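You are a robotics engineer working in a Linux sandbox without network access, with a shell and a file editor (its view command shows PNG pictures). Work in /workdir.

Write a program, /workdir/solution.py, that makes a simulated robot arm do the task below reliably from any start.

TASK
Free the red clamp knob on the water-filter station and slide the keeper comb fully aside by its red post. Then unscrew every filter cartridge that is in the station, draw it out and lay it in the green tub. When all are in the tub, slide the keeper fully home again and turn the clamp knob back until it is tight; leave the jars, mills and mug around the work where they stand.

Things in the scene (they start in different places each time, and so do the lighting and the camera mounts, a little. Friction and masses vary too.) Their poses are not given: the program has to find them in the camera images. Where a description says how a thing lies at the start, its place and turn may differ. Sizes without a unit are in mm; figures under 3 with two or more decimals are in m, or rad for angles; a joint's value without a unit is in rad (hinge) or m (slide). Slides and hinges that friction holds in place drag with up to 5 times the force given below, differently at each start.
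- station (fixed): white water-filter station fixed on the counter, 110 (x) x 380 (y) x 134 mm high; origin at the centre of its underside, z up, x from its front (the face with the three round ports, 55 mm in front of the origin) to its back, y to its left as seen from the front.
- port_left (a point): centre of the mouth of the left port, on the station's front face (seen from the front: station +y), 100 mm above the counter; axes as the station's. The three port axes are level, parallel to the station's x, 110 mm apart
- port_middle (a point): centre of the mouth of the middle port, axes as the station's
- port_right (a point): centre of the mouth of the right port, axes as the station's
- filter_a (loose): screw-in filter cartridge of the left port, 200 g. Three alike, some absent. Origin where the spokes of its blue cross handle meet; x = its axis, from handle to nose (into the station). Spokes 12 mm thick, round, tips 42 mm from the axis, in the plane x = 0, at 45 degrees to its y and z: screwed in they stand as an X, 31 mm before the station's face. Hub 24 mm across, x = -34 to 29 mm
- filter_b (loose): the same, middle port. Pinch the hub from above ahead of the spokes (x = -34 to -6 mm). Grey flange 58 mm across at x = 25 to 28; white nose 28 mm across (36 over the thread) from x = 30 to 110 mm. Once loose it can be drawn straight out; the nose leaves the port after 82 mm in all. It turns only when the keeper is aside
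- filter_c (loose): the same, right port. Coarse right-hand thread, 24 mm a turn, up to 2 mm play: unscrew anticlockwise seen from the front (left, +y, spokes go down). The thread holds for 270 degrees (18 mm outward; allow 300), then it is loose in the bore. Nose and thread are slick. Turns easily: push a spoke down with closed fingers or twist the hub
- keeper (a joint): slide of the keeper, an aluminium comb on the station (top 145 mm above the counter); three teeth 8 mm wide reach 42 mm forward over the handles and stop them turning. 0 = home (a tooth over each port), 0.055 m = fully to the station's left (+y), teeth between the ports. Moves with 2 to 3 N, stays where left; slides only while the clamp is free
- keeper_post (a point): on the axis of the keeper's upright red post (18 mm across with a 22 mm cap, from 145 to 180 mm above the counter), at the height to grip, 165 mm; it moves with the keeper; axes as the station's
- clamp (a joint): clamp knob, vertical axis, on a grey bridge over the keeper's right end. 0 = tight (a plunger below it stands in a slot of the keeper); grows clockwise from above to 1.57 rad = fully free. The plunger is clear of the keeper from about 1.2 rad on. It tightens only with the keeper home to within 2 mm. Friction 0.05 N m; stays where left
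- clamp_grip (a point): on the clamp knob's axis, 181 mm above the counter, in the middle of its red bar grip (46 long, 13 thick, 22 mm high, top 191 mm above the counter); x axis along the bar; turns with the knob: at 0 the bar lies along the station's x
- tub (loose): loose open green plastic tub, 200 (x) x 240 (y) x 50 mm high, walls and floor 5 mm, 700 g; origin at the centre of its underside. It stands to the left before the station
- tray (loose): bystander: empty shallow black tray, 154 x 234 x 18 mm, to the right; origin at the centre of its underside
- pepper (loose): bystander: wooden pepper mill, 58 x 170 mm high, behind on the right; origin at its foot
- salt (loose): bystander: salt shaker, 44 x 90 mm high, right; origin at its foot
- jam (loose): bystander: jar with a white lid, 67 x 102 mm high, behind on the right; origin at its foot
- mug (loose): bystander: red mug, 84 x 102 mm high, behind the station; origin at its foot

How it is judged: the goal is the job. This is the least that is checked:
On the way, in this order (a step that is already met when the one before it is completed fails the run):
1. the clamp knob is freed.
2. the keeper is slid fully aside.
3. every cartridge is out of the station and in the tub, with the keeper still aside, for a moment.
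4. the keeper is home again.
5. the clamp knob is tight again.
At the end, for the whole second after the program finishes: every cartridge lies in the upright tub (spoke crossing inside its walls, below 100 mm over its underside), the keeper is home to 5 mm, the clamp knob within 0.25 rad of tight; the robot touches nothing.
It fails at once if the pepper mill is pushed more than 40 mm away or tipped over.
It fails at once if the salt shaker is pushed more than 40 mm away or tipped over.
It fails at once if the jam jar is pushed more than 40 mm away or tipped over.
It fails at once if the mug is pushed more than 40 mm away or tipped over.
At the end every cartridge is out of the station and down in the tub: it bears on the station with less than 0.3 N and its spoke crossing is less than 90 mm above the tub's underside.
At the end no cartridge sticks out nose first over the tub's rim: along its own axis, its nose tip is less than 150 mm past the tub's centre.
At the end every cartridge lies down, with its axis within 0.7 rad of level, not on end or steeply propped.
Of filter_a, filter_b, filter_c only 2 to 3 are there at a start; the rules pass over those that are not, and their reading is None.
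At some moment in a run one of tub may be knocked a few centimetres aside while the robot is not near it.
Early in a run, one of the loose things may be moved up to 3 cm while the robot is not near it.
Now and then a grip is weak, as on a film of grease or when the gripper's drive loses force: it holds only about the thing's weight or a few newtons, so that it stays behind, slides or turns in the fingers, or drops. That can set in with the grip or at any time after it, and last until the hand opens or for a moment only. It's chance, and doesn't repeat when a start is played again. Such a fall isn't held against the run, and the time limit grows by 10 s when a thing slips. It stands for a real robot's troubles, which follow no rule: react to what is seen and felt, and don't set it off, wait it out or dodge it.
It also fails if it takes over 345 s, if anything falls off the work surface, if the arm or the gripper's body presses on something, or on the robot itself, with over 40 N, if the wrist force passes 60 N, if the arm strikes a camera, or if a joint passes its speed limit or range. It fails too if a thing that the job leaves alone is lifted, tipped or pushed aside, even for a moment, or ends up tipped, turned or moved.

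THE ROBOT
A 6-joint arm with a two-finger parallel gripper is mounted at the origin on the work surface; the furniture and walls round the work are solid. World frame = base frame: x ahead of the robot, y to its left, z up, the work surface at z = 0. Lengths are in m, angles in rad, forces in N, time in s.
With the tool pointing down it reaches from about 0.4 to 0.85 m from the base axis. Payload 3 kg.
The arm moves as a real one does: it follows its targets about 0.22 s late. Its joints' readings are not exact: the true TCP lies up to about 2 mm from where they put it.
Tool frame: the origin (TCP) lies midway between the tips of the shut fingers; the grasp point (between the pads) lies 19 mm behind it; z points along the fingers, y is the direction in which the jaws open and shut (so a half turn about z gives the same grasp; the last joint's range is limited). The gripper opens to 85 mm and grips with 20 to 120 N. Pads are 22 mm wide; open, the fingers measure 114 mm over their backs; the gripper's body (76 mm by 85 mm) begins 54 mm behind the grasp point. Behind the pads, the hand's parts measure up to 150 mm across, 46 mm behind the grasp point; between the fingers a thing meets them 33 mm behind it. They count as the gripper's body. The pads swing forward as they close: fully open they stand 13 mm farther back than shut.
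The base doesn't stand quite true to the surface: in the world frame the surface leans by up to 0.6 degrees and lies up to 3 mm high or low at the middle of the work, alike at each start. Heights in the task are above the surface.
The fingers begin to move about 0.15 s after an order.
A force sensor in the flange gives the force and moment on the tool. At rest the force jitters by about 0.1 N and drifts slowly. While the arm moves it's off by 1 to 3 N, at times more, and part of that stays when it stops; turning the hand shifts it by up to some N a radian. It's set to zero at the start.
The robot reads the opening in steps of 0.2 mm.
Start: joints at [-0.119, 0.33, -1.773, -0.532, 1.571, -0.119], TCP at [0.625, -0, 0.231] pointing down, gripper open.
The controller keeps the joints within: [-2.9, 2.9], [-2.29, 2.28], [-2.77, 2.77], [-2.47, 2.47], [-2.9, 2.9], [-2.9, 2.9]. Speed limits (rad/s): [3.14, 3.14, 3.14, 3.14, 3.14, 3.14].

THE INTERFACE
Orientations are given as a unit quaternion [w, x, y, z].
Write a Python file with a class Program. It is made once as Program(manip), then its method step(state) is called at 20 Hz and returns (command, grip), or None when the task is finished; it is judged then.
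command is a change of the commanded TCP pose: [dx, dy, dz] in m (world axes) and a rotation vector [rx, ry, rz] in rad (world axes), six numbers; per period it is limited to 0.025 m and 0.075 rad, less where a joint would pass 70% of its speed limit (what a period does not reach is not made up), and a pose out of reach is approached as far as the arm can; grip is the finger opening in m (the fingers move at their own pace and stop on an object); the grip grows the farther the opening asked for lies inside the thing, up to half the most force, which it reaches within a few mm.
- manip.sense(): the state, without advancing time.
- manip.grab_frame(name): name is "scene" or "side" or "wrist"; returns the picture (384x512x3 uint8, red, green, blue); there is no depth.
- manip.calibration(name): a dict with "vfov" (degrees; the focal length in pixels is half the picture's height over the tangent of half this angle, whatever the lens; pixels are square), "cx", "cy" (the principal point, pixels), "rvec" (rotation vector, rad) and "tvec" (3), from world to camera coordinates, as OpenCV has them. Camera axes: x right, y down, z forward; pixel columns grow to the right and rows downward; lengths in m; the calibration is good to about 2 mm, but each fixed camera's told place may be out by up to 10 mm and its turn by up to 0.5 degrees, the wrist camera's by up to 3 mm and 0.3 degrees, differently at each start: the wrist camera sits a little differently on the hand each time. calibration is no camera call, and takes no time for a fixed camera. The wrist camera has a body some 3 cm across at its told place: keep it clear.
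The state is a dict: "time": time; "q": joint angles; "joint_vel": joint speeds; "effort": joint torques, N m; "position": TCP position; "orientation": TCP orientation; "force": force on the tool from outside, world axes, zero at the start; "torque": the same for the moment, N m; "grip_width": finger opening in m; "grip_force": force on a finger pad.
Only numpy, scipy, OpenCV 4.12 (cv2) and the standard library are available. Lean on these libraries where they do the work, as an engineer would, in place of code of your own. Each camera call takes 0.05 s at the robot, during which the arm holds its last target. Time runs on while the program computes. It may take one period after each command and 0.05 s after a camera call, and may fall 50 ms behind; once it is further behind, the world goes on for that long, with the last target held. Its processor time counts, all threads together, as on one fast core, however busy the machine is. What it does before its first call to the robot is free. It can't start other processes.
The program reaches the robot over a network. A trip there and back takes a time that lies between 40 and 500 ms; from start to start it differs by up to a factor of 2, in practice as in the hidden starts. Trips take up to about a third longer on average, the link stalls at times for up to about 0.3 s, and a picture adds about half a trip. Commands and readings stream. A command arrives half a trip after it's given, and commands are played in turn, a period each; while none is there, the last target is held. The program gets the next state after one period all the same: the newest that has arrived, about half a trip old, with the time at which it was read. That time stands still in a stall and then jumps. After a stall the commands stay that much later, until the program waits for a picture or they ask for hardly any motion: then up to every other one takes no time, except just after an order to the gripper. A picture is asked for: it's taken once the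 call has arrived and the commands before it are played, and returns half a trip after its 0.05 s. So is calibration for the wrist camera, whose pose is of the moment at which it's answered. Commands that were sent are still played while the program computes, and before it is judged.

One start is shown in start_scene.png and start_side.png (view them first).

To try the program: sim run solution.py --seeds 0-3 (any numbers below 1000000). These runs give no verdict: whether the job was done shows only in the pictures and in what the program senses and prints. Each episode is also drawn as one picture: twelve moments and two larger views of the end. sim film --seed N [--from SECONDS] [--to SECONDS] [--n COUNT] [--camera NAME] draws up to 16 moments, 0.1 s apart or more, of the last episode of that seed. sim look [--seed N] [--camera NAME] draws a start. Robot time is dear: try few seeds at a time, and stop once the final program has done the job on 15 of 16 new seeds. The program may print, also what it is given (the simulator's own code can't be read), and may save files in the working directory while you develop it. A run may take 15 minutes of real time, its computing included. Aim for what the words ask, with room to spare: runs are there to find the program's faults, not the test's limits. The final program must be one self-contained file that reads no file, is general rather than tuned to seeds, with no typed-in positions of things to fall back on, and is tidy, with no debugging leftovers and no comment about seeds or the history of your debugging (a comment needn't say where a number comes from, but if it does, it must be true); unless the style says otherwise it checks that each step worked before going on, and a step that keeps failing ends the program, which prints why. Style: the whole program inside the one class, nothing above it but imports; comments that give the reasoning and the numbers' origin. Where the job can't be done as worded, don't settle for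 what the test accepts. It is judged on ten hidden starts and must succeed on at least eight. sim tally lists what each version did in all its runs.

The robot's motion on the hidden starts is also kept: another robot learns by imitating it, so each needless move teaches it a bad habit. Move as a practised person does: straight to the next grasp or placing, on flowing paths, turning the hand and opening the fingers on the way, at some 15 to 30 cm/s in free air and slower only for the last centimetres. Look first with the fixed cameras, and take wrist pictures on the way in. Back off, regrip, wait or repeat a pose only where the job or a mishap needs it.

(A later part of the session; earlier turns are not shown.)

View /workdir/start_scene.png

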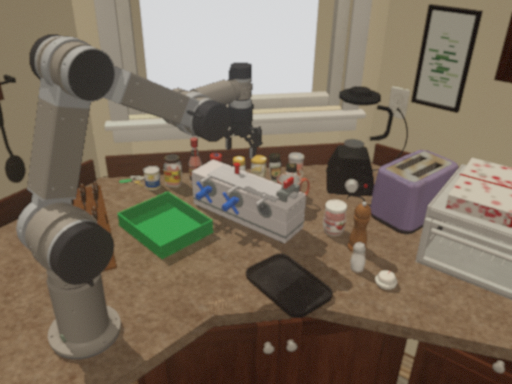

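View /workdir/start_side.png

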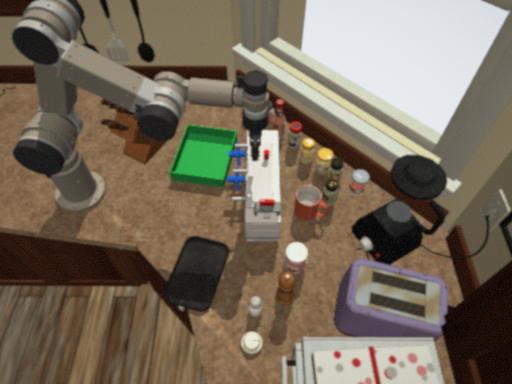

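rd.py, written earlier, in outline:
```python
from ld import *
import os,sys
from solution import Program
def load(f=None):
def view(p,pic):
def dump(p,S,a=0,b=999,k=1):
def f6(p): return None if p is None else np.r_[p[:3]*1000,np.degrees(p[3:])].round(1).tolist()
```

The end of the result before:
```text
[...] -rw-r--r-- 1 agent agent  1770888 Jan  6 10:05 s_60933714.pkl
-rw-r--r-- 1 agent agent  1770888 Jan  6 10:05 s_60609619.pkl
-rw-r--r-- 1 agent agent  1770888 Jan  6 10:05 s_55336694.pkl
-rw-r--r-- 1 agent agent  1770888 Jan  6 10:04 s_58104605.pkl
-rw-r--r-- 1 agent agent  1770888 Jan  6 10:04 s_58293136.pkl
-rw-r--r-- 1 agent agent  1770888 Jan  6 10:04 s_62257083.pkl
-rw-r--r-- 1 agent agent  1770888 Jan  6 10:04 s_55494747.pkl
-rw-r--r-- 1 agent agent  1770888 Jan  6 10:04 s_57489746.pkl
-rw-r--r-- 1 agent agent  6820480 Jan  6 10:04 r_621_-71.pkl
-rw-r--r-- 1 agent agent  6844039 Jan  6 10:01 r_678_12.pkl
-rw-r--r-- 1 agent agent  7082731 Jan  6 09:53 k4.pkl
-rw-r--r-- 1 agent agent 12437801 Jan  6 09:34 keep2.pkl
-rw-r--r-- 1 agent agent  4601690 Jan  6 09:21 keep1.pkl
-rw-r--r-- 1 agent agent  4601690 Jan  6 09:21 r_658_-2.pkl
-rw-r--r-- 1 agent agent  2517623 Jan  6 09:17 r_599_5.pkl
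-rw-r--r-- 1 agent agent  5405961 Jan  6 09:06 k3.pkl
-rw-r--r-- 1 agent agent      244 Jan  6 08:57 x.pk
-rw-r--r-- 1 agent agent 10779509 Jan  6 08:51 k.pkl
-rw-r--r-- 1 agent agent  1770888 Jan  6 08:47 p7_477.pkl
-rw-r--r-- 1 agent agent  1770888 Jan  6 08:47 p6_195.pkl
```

```bash
cd /workdir && cat > gf.py <<'E'
from rd import *
for f in sorted(glob.glob('d/r_*.pkl')+glob.glob('d/k*.pkl'),key=os.path.getmtime):
    try: p,S,P=load(f)
    except Exception as e: continue
    for i in range(1,len(S)):
        if 'draw_out' in S[i][3] and 'draw_out' not in S[i-1][3]:
            j=i
            while j<len(S) and 'draw_out' in S[j][3]: j+=1
            print(f[2:14].ljust(13),'%.1f'%S[i][0]['time'],' '.join('%.1f/%.0f'%(s[0]['grip_width']*1000,s[0]['grip_force']) for s in S[i-4:i+4]),'| min',round(min(s[0]['grip_force'] for s in S[i+1:i+20])))
E
python3 gf.py
```

```text
keep2.pkl     22.9 32.0/0 24.4/0 22.3/59 22.3/59 22.3/59 22.3/59 22.3/59 22.3/59 | min 59
keep2.pkl     41.6 35.6/0 25.8/0 22.3/59 22.1/59 22.1/59 22.1/59 22.1/59 22.1/59 | min 59
keep2.pkl     61.0 32.0/0 24.4/0 22.1/59 22.1/59 22.1/59 22.1/59 22.1/59 22.1/59 | min 59
r_678_12.pkl  21.9 35.6/0 27.0/0 22.3/58 22.3/58 22.3/58 22.3/58 22.3/58 22.3/58 | min 58
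r_678_12.pkl  42.1 33.2/0 25.8/0 22.3/58 22.3/58 22.3/58 22.3/58 22.3/58 22.3/58 | min 58
r_621_-71.pk  22.2 30.8/0 23.4/15 22.3/59 22.3/59 22.3/59 22.3/59 22.3/59 22.3/59 | min 59
r_621_-71.pk  41.9 36.8/0 36.8/0 22.3/59 22.3/59 22.3/59 22.3/59 22.3/59 22.3/59 | min 59
r_531_-40.pk  23.2 36.8/0 28.2/0 22.3/58 22.3/59 22.3/59 22.3/59 22.3/59 22.3/59 | min 59
r_531_-40.pk  43.5 35.6/0 29.4/0 22.5/53 22.3/59 22.3/59 22.3/59 22.3/59 22.3/59 | min 59
r_531_-40.pk  65.1 35.6/0 28.2/0 22.3/59 22.3/59 22.3/59 22.3/59 22.3/59 22.3/59 | min 59
r_631_10.pkl  22.2 30.8/0 25.8/1 22.3/59 22.3/59 22.3/59 22.3/59 22.3/59 22.3/59 | min 59
r_631_10.pkl  41.2 35.6/0 29.4/0 22.3/58 22.3/58 22.3/59 22.3/59 22.3/59 22.3/59 | min 59
r_631_10.pkl  65.3 29.4/0 24.4/0 22.1/59 22.1/59 22.1/59 22.1/59 22.1/59 22.1/59 | min 59
keep3.pkl     22.2 30.8/0 25.8/1 22.3/59 22.3/59 22.3/59 22.3/59 22.3/59 22.3/59 | min 59
keep3.pkl     41.2 35.6/0 29.4/0 22.3/58 22.3/58 22.3/59 22.3/59 22.3/59 22.3/59 | min 59
keep3.pkl     65.3 29.4/0 24.4/0 22.1/59 22.1/59 22.1/59 22.1/59 22.1/59 22.1/59 | min 59
r_675_31.pkl  22.5 38.1/0 29.4/0 22.5/53 22.3/59 22.3/59 22.3/59 22.3/59 22.3/59 | min 0
r_675_31.pkl  27.6 22.3/58 22.3/58 22.3/58 22.3/58 22.3/59 22.3/59 22.3/59 22.3/59 | min 59
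r_675_31.pkl  47.4 32.0/0 24.4/0 22.3/59 22.3/59 22.3/59 22.3/59 22.3/59 22.3/59 | min 59
keep4.pkl     22.4 32.0/0 24.4/0 22.3/59 22.3/59 22.3/59 22.3/59 22.3/59 22.3/59 | min 59
keep4.pkl     43.7 30.8/0 23.4/16 22.3/59 22.3/59 22.3/59 22.3/59 22.3/59 22.3/59 | min 59
keep4.pkl     63.7 33.2/0 23.4/18 22.3/58 22.3/58 22.3/58 22.3/58 22.3/58 22.3/58 | min 58
keep5.pkl     22.4 32.0/0 24.4/0 22.3/59 22.3/59 22.3/59 22.3/59 22.3/59 22.3/59 | min 58
r_653_-6.pkl  22.4 32.0/0 24.4/0 22.3/59 22.3/59 22.3/59 22.3/59 22.3/59 22.3/59 | min 59
r_653_-6.pkl  41.1 34.4/0 23.4/15 22.3/59 22.3/59 22.3/59 22.3/59 22.3/59 22.3/59 | min 59
r_653_-6.pkl  60.4 32.0/0 24.4/1 22.3/58 22.3/59 22.3/59 22.3/59 22.3/59 22.3/59 | min 59
r_591_31.pkl  29.9 33.2/0 27.0/1 22.3/59 22.3/59 22.3/59 22.3/59 22.3/59 22.3/59 | min 59
r_591_31.pkl  51.0 33.2/0 24.4/0 22.3/59 22.3/59 22.3/59 22.3/59 22.3/59 22.7/39 | min 26
```

```bash
cd /workdir && sim film --seed 210 --from 22.5 --to 24.0 --n 16 --camera wrist; sim run solution.py --seeds 212-215
```

```text
picture: /workdir/pics/part_12_210.png
seed 212: ran (62.17 s, 1.1 s of it while the program computed)
  peaks (forces smoothed over 0.04 s; joint_speed as a share of its limit): {'wrist_N': 19.99, 'joint_speed': 0.44}
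  printed:
    Done: 2 cartridges removed, 2 seen lying in the tub; keeper locked.
seed 213: ran (78.22 s, 1.88 s of it while the program computed)
  peaks (forces smoothed over 0.04 s; joint_speed as a share of its limit): {'wrist_N': 25.45, 'joint_speed': 0.42}
  printed:
    Done: 3 cartridges removed, 3 seen lying in the tub; keeper locked.
seed 214: ran (62.84 s, 1.17 s of it while the program computed)
  peaks (forces smoothed over 0.04 s; joint_speed as a share of its limit): {'wrist_N': 22.27, 'joint_speed': 0.42}
  printed:
    Done: 2 cartridges removed, 2 seen lying in the tub; keeper locked.
seed 215: ran (61.32 s, 1.36 s of it while the program computed)
  peaks (forces smoothed over 0.04 s; joint_speed as a share of its limit): {'wrist_N': 18.43, 'joint_speed': 0.41}
  printed:
    Done: 2 cartridges removed, 2 seen lying in the tub; keeper locked.
seed 212 drawn, picture: /workdir/pics/film_60_212.png
seed 213 drawn, picture: /workdir/pics/film_60_213.png
seed 214 drawn, picture: /workdir/pics/film_60_214.png
seed 215 drawn, picture: /workdir/pics/film_60_215.png
4 run
```

View /workdir/pics/part_12_210.png

View /workdir/pics/film_60_212.png

View /workdir/pics/film_60_213.png

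View /workdir/pics/film_60_214.png

View /workdir/pics/film_60_215.png

```bash
cd /workdir && sim tally; grep -n -i -E "seed|debug|open\(|pickle" solution.py
```

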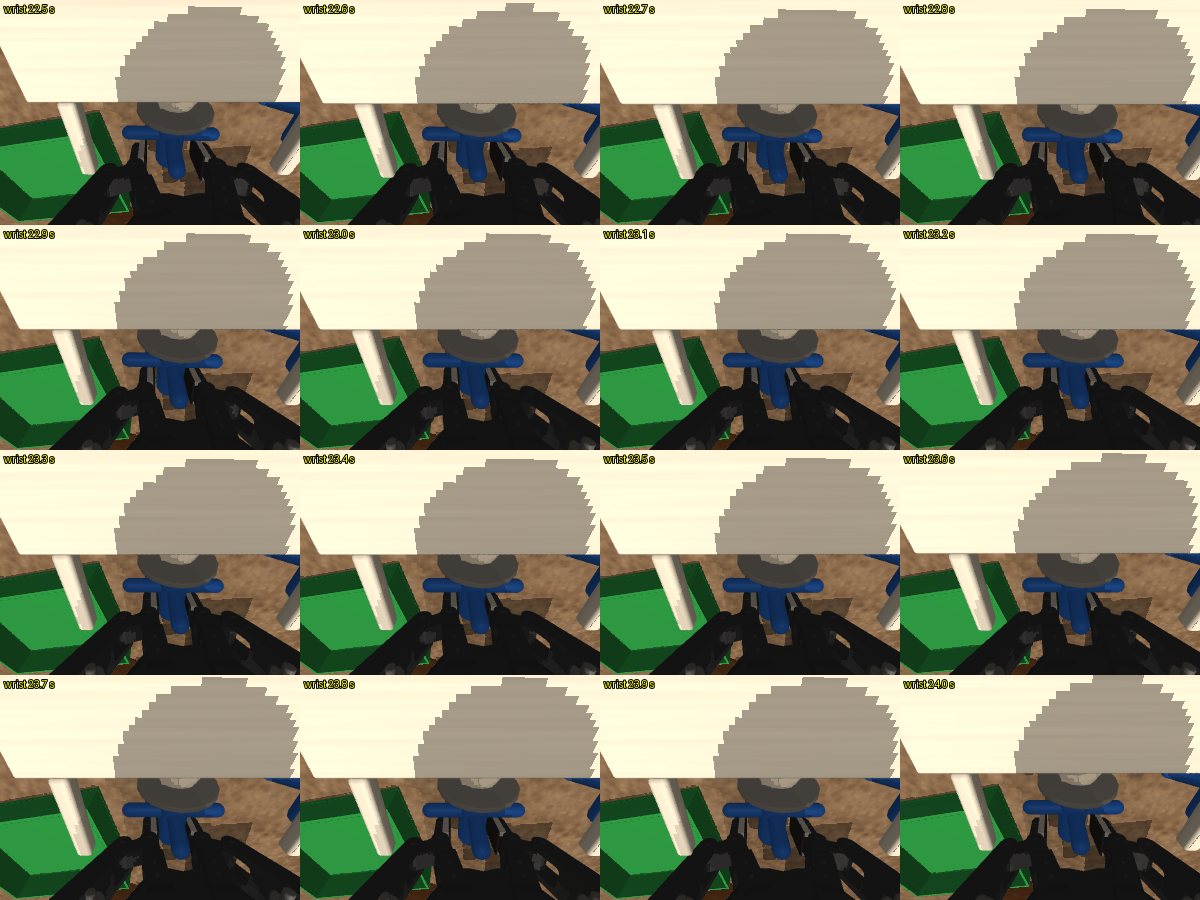

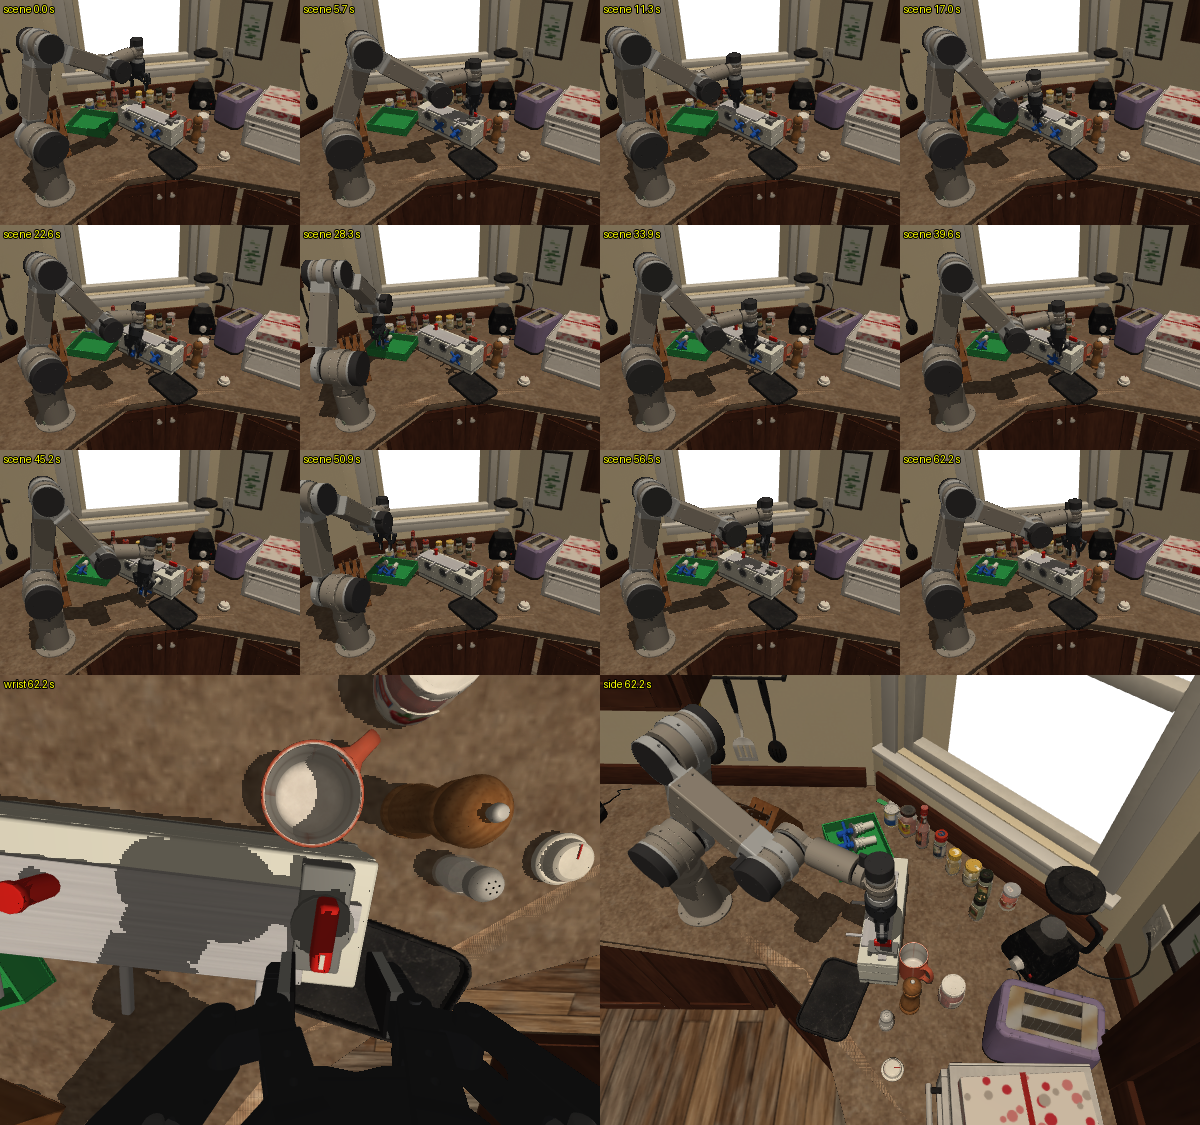

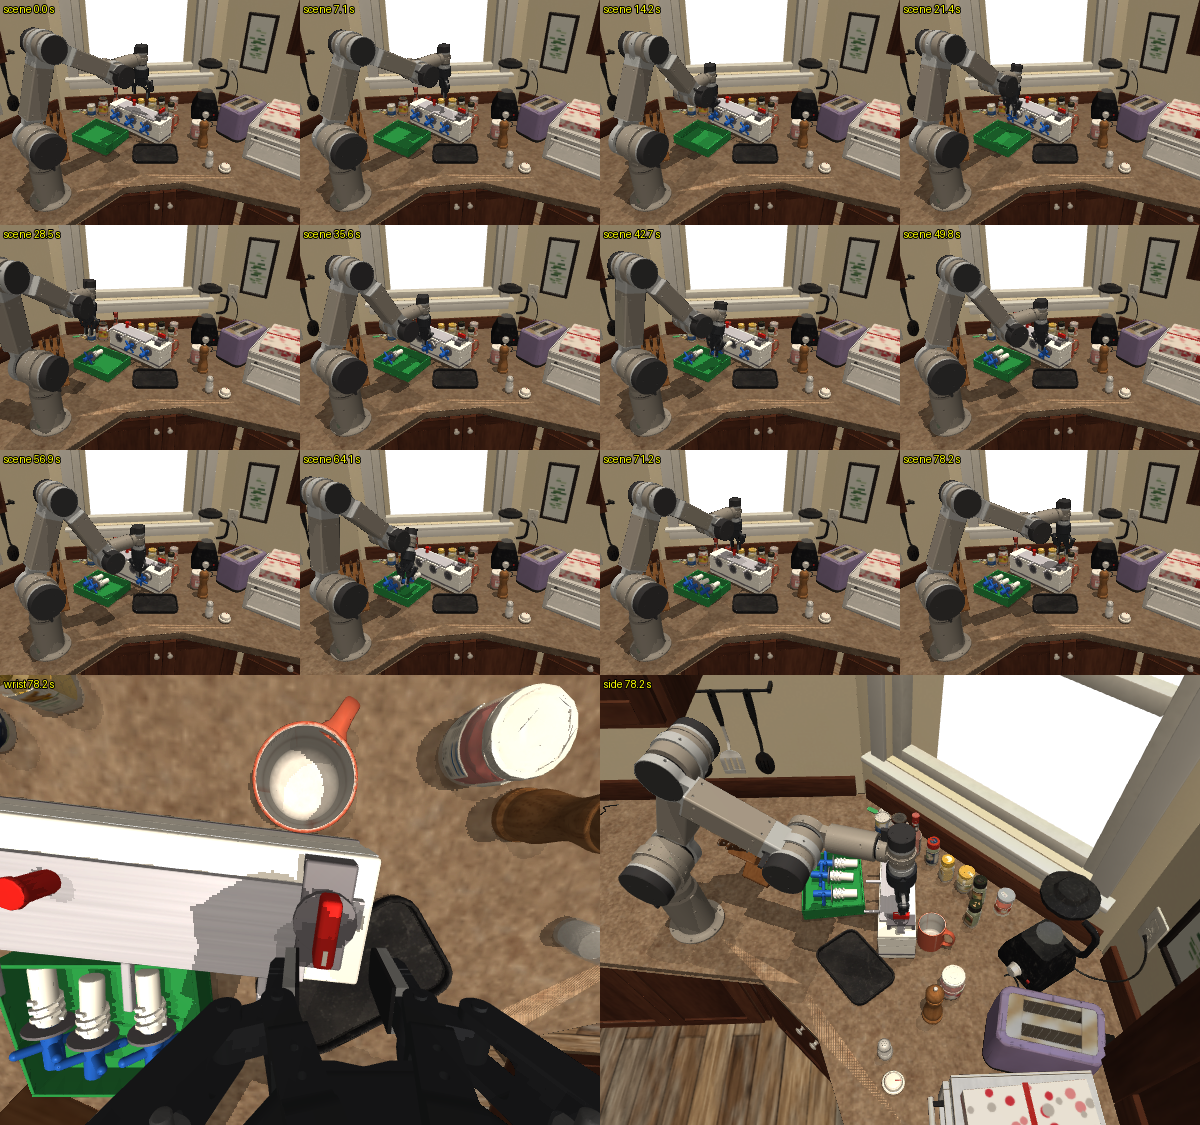

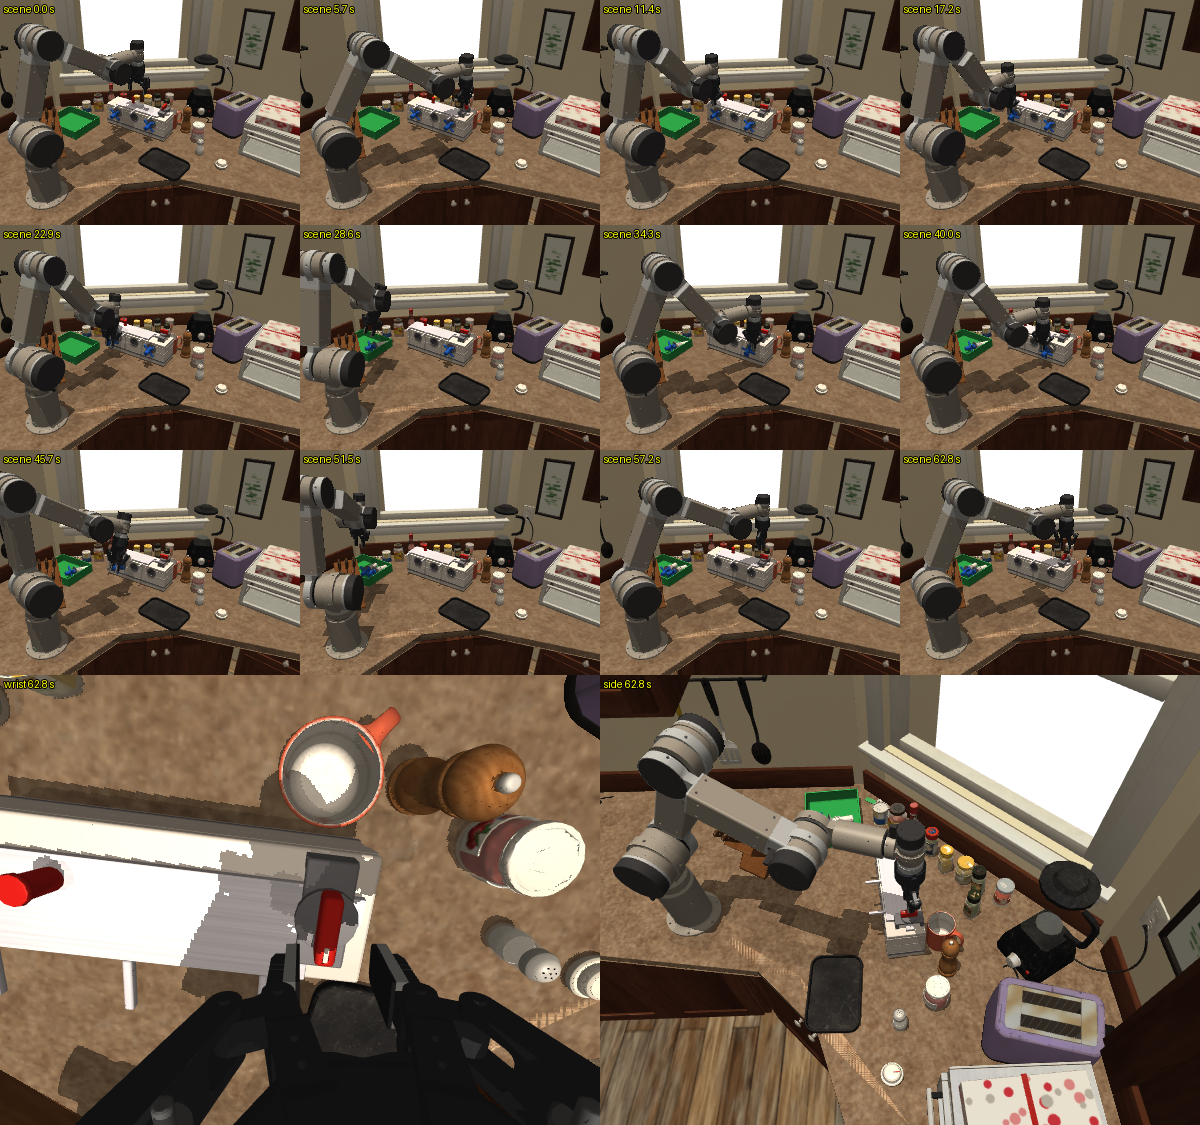

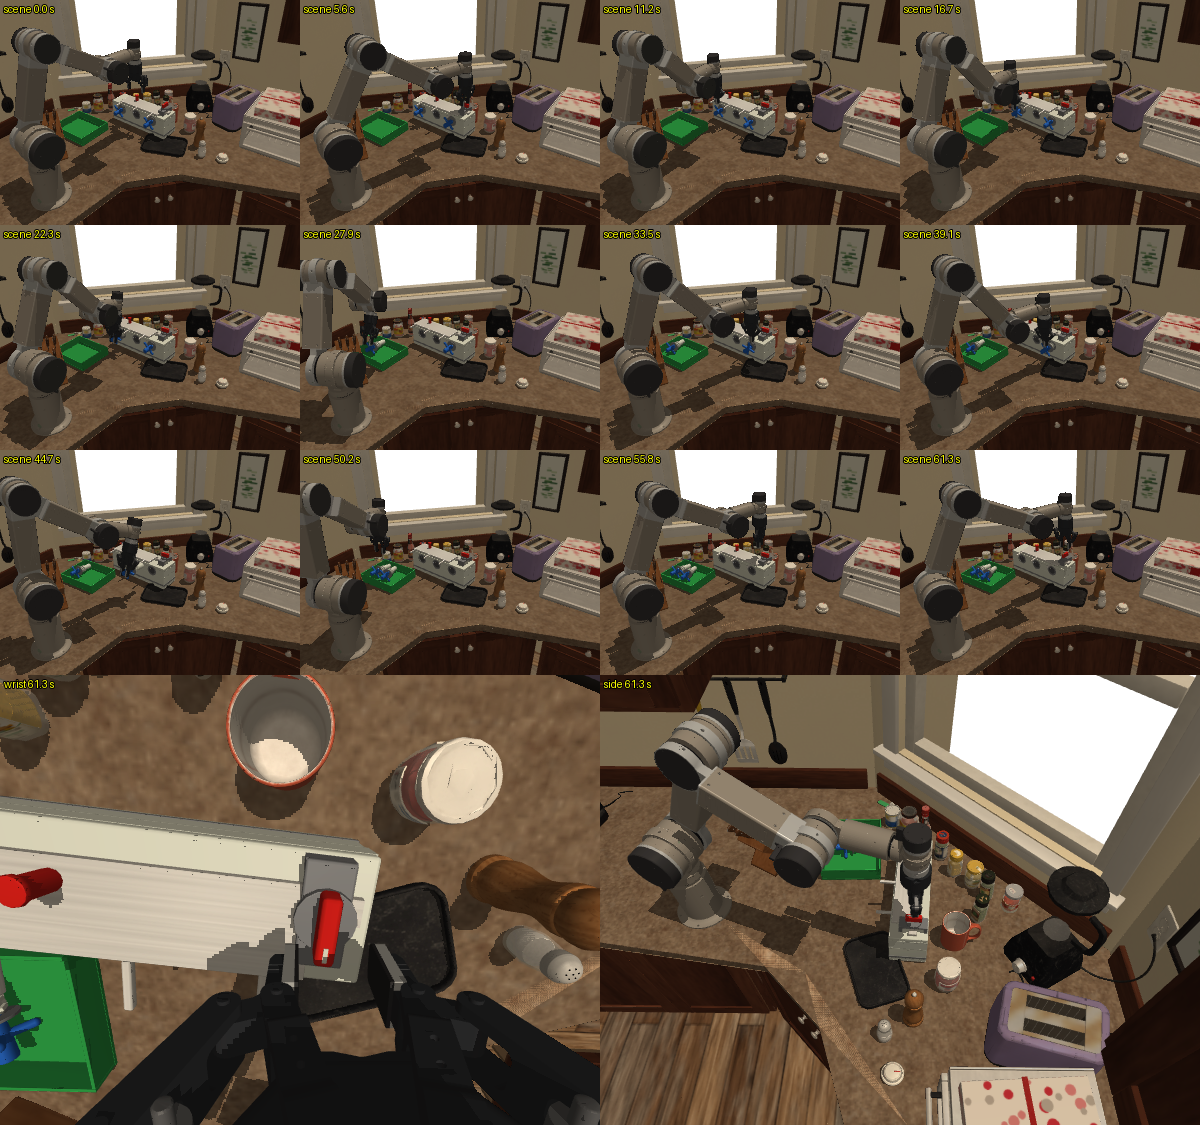

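```text
versions 1-13: 21 runs
version 14, probe4.py: 1 runs, on seeds 4; peak wrist force 1 N, highest fall 0 mm, largest shift of a thing to be left alone 0 mm
version 15, dev.py: 2 runs, on seeds 3-4; peak wrist force 29 N, highest fall 2 mm, largest shift of a thing to be left alone 0 mm
version 16, dev.py: 3 runs, on seeds 110-111,120; peak wrist force 41 N, highest fall 1 mm, largest shift of a thing to be left alone 0 mm
version 17, probe5.py: 9 runs, on seeds 100,109-112,126-128,131; peak wrist force 0 N, highest fall 0 mm, largest shift of a thing to be left alone 1 mm
version 18, dev.py: 2 runs, on seeds 112,126; peak wrist force 28 N, highest fall 70 mm, largest shift of a thing to be left alone 0 mm
version 19, dev.py: 1 runs, on seeds 5; peak wrist force 23 N, highest fall 36 mm, largest shift of a thing to be left alone 0 mm
version 20, dev.py: 1 runs, on seeds 3; peak wrist force 62 N, highest fall 102 mm, largest shift of a thing to be left alone 0 mm
version 21, dev.py: 1 runs, on seeds 3; peak wrist force 52 N, highest fall 73 mm, largest shift of a thing to be left alone 0 mm
version 22, dev.py: 1 runs, on seeds 3; peak wrist force 61 N, highest fall 0 mm, largest shift of a thing to be left alone 0 mm
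version 23, dev.py: 1 runs, on seeds 3; peak wrist force 18 N, highest fall 104 mm, largest shift of a thing to be left alone 0 mm
version 24, dev.py: 1 runs, on seeds 100; peak wrist force 27 N, highest fall 3 mm, largest shift of a thing to be left alone 0 mm
version 25, solution.py as it stands: 16 runs, on seeds 200-215; peak wrist force 28 N, highest fall 4 mm, largest shift of a thing to be left alone 0 mm
```

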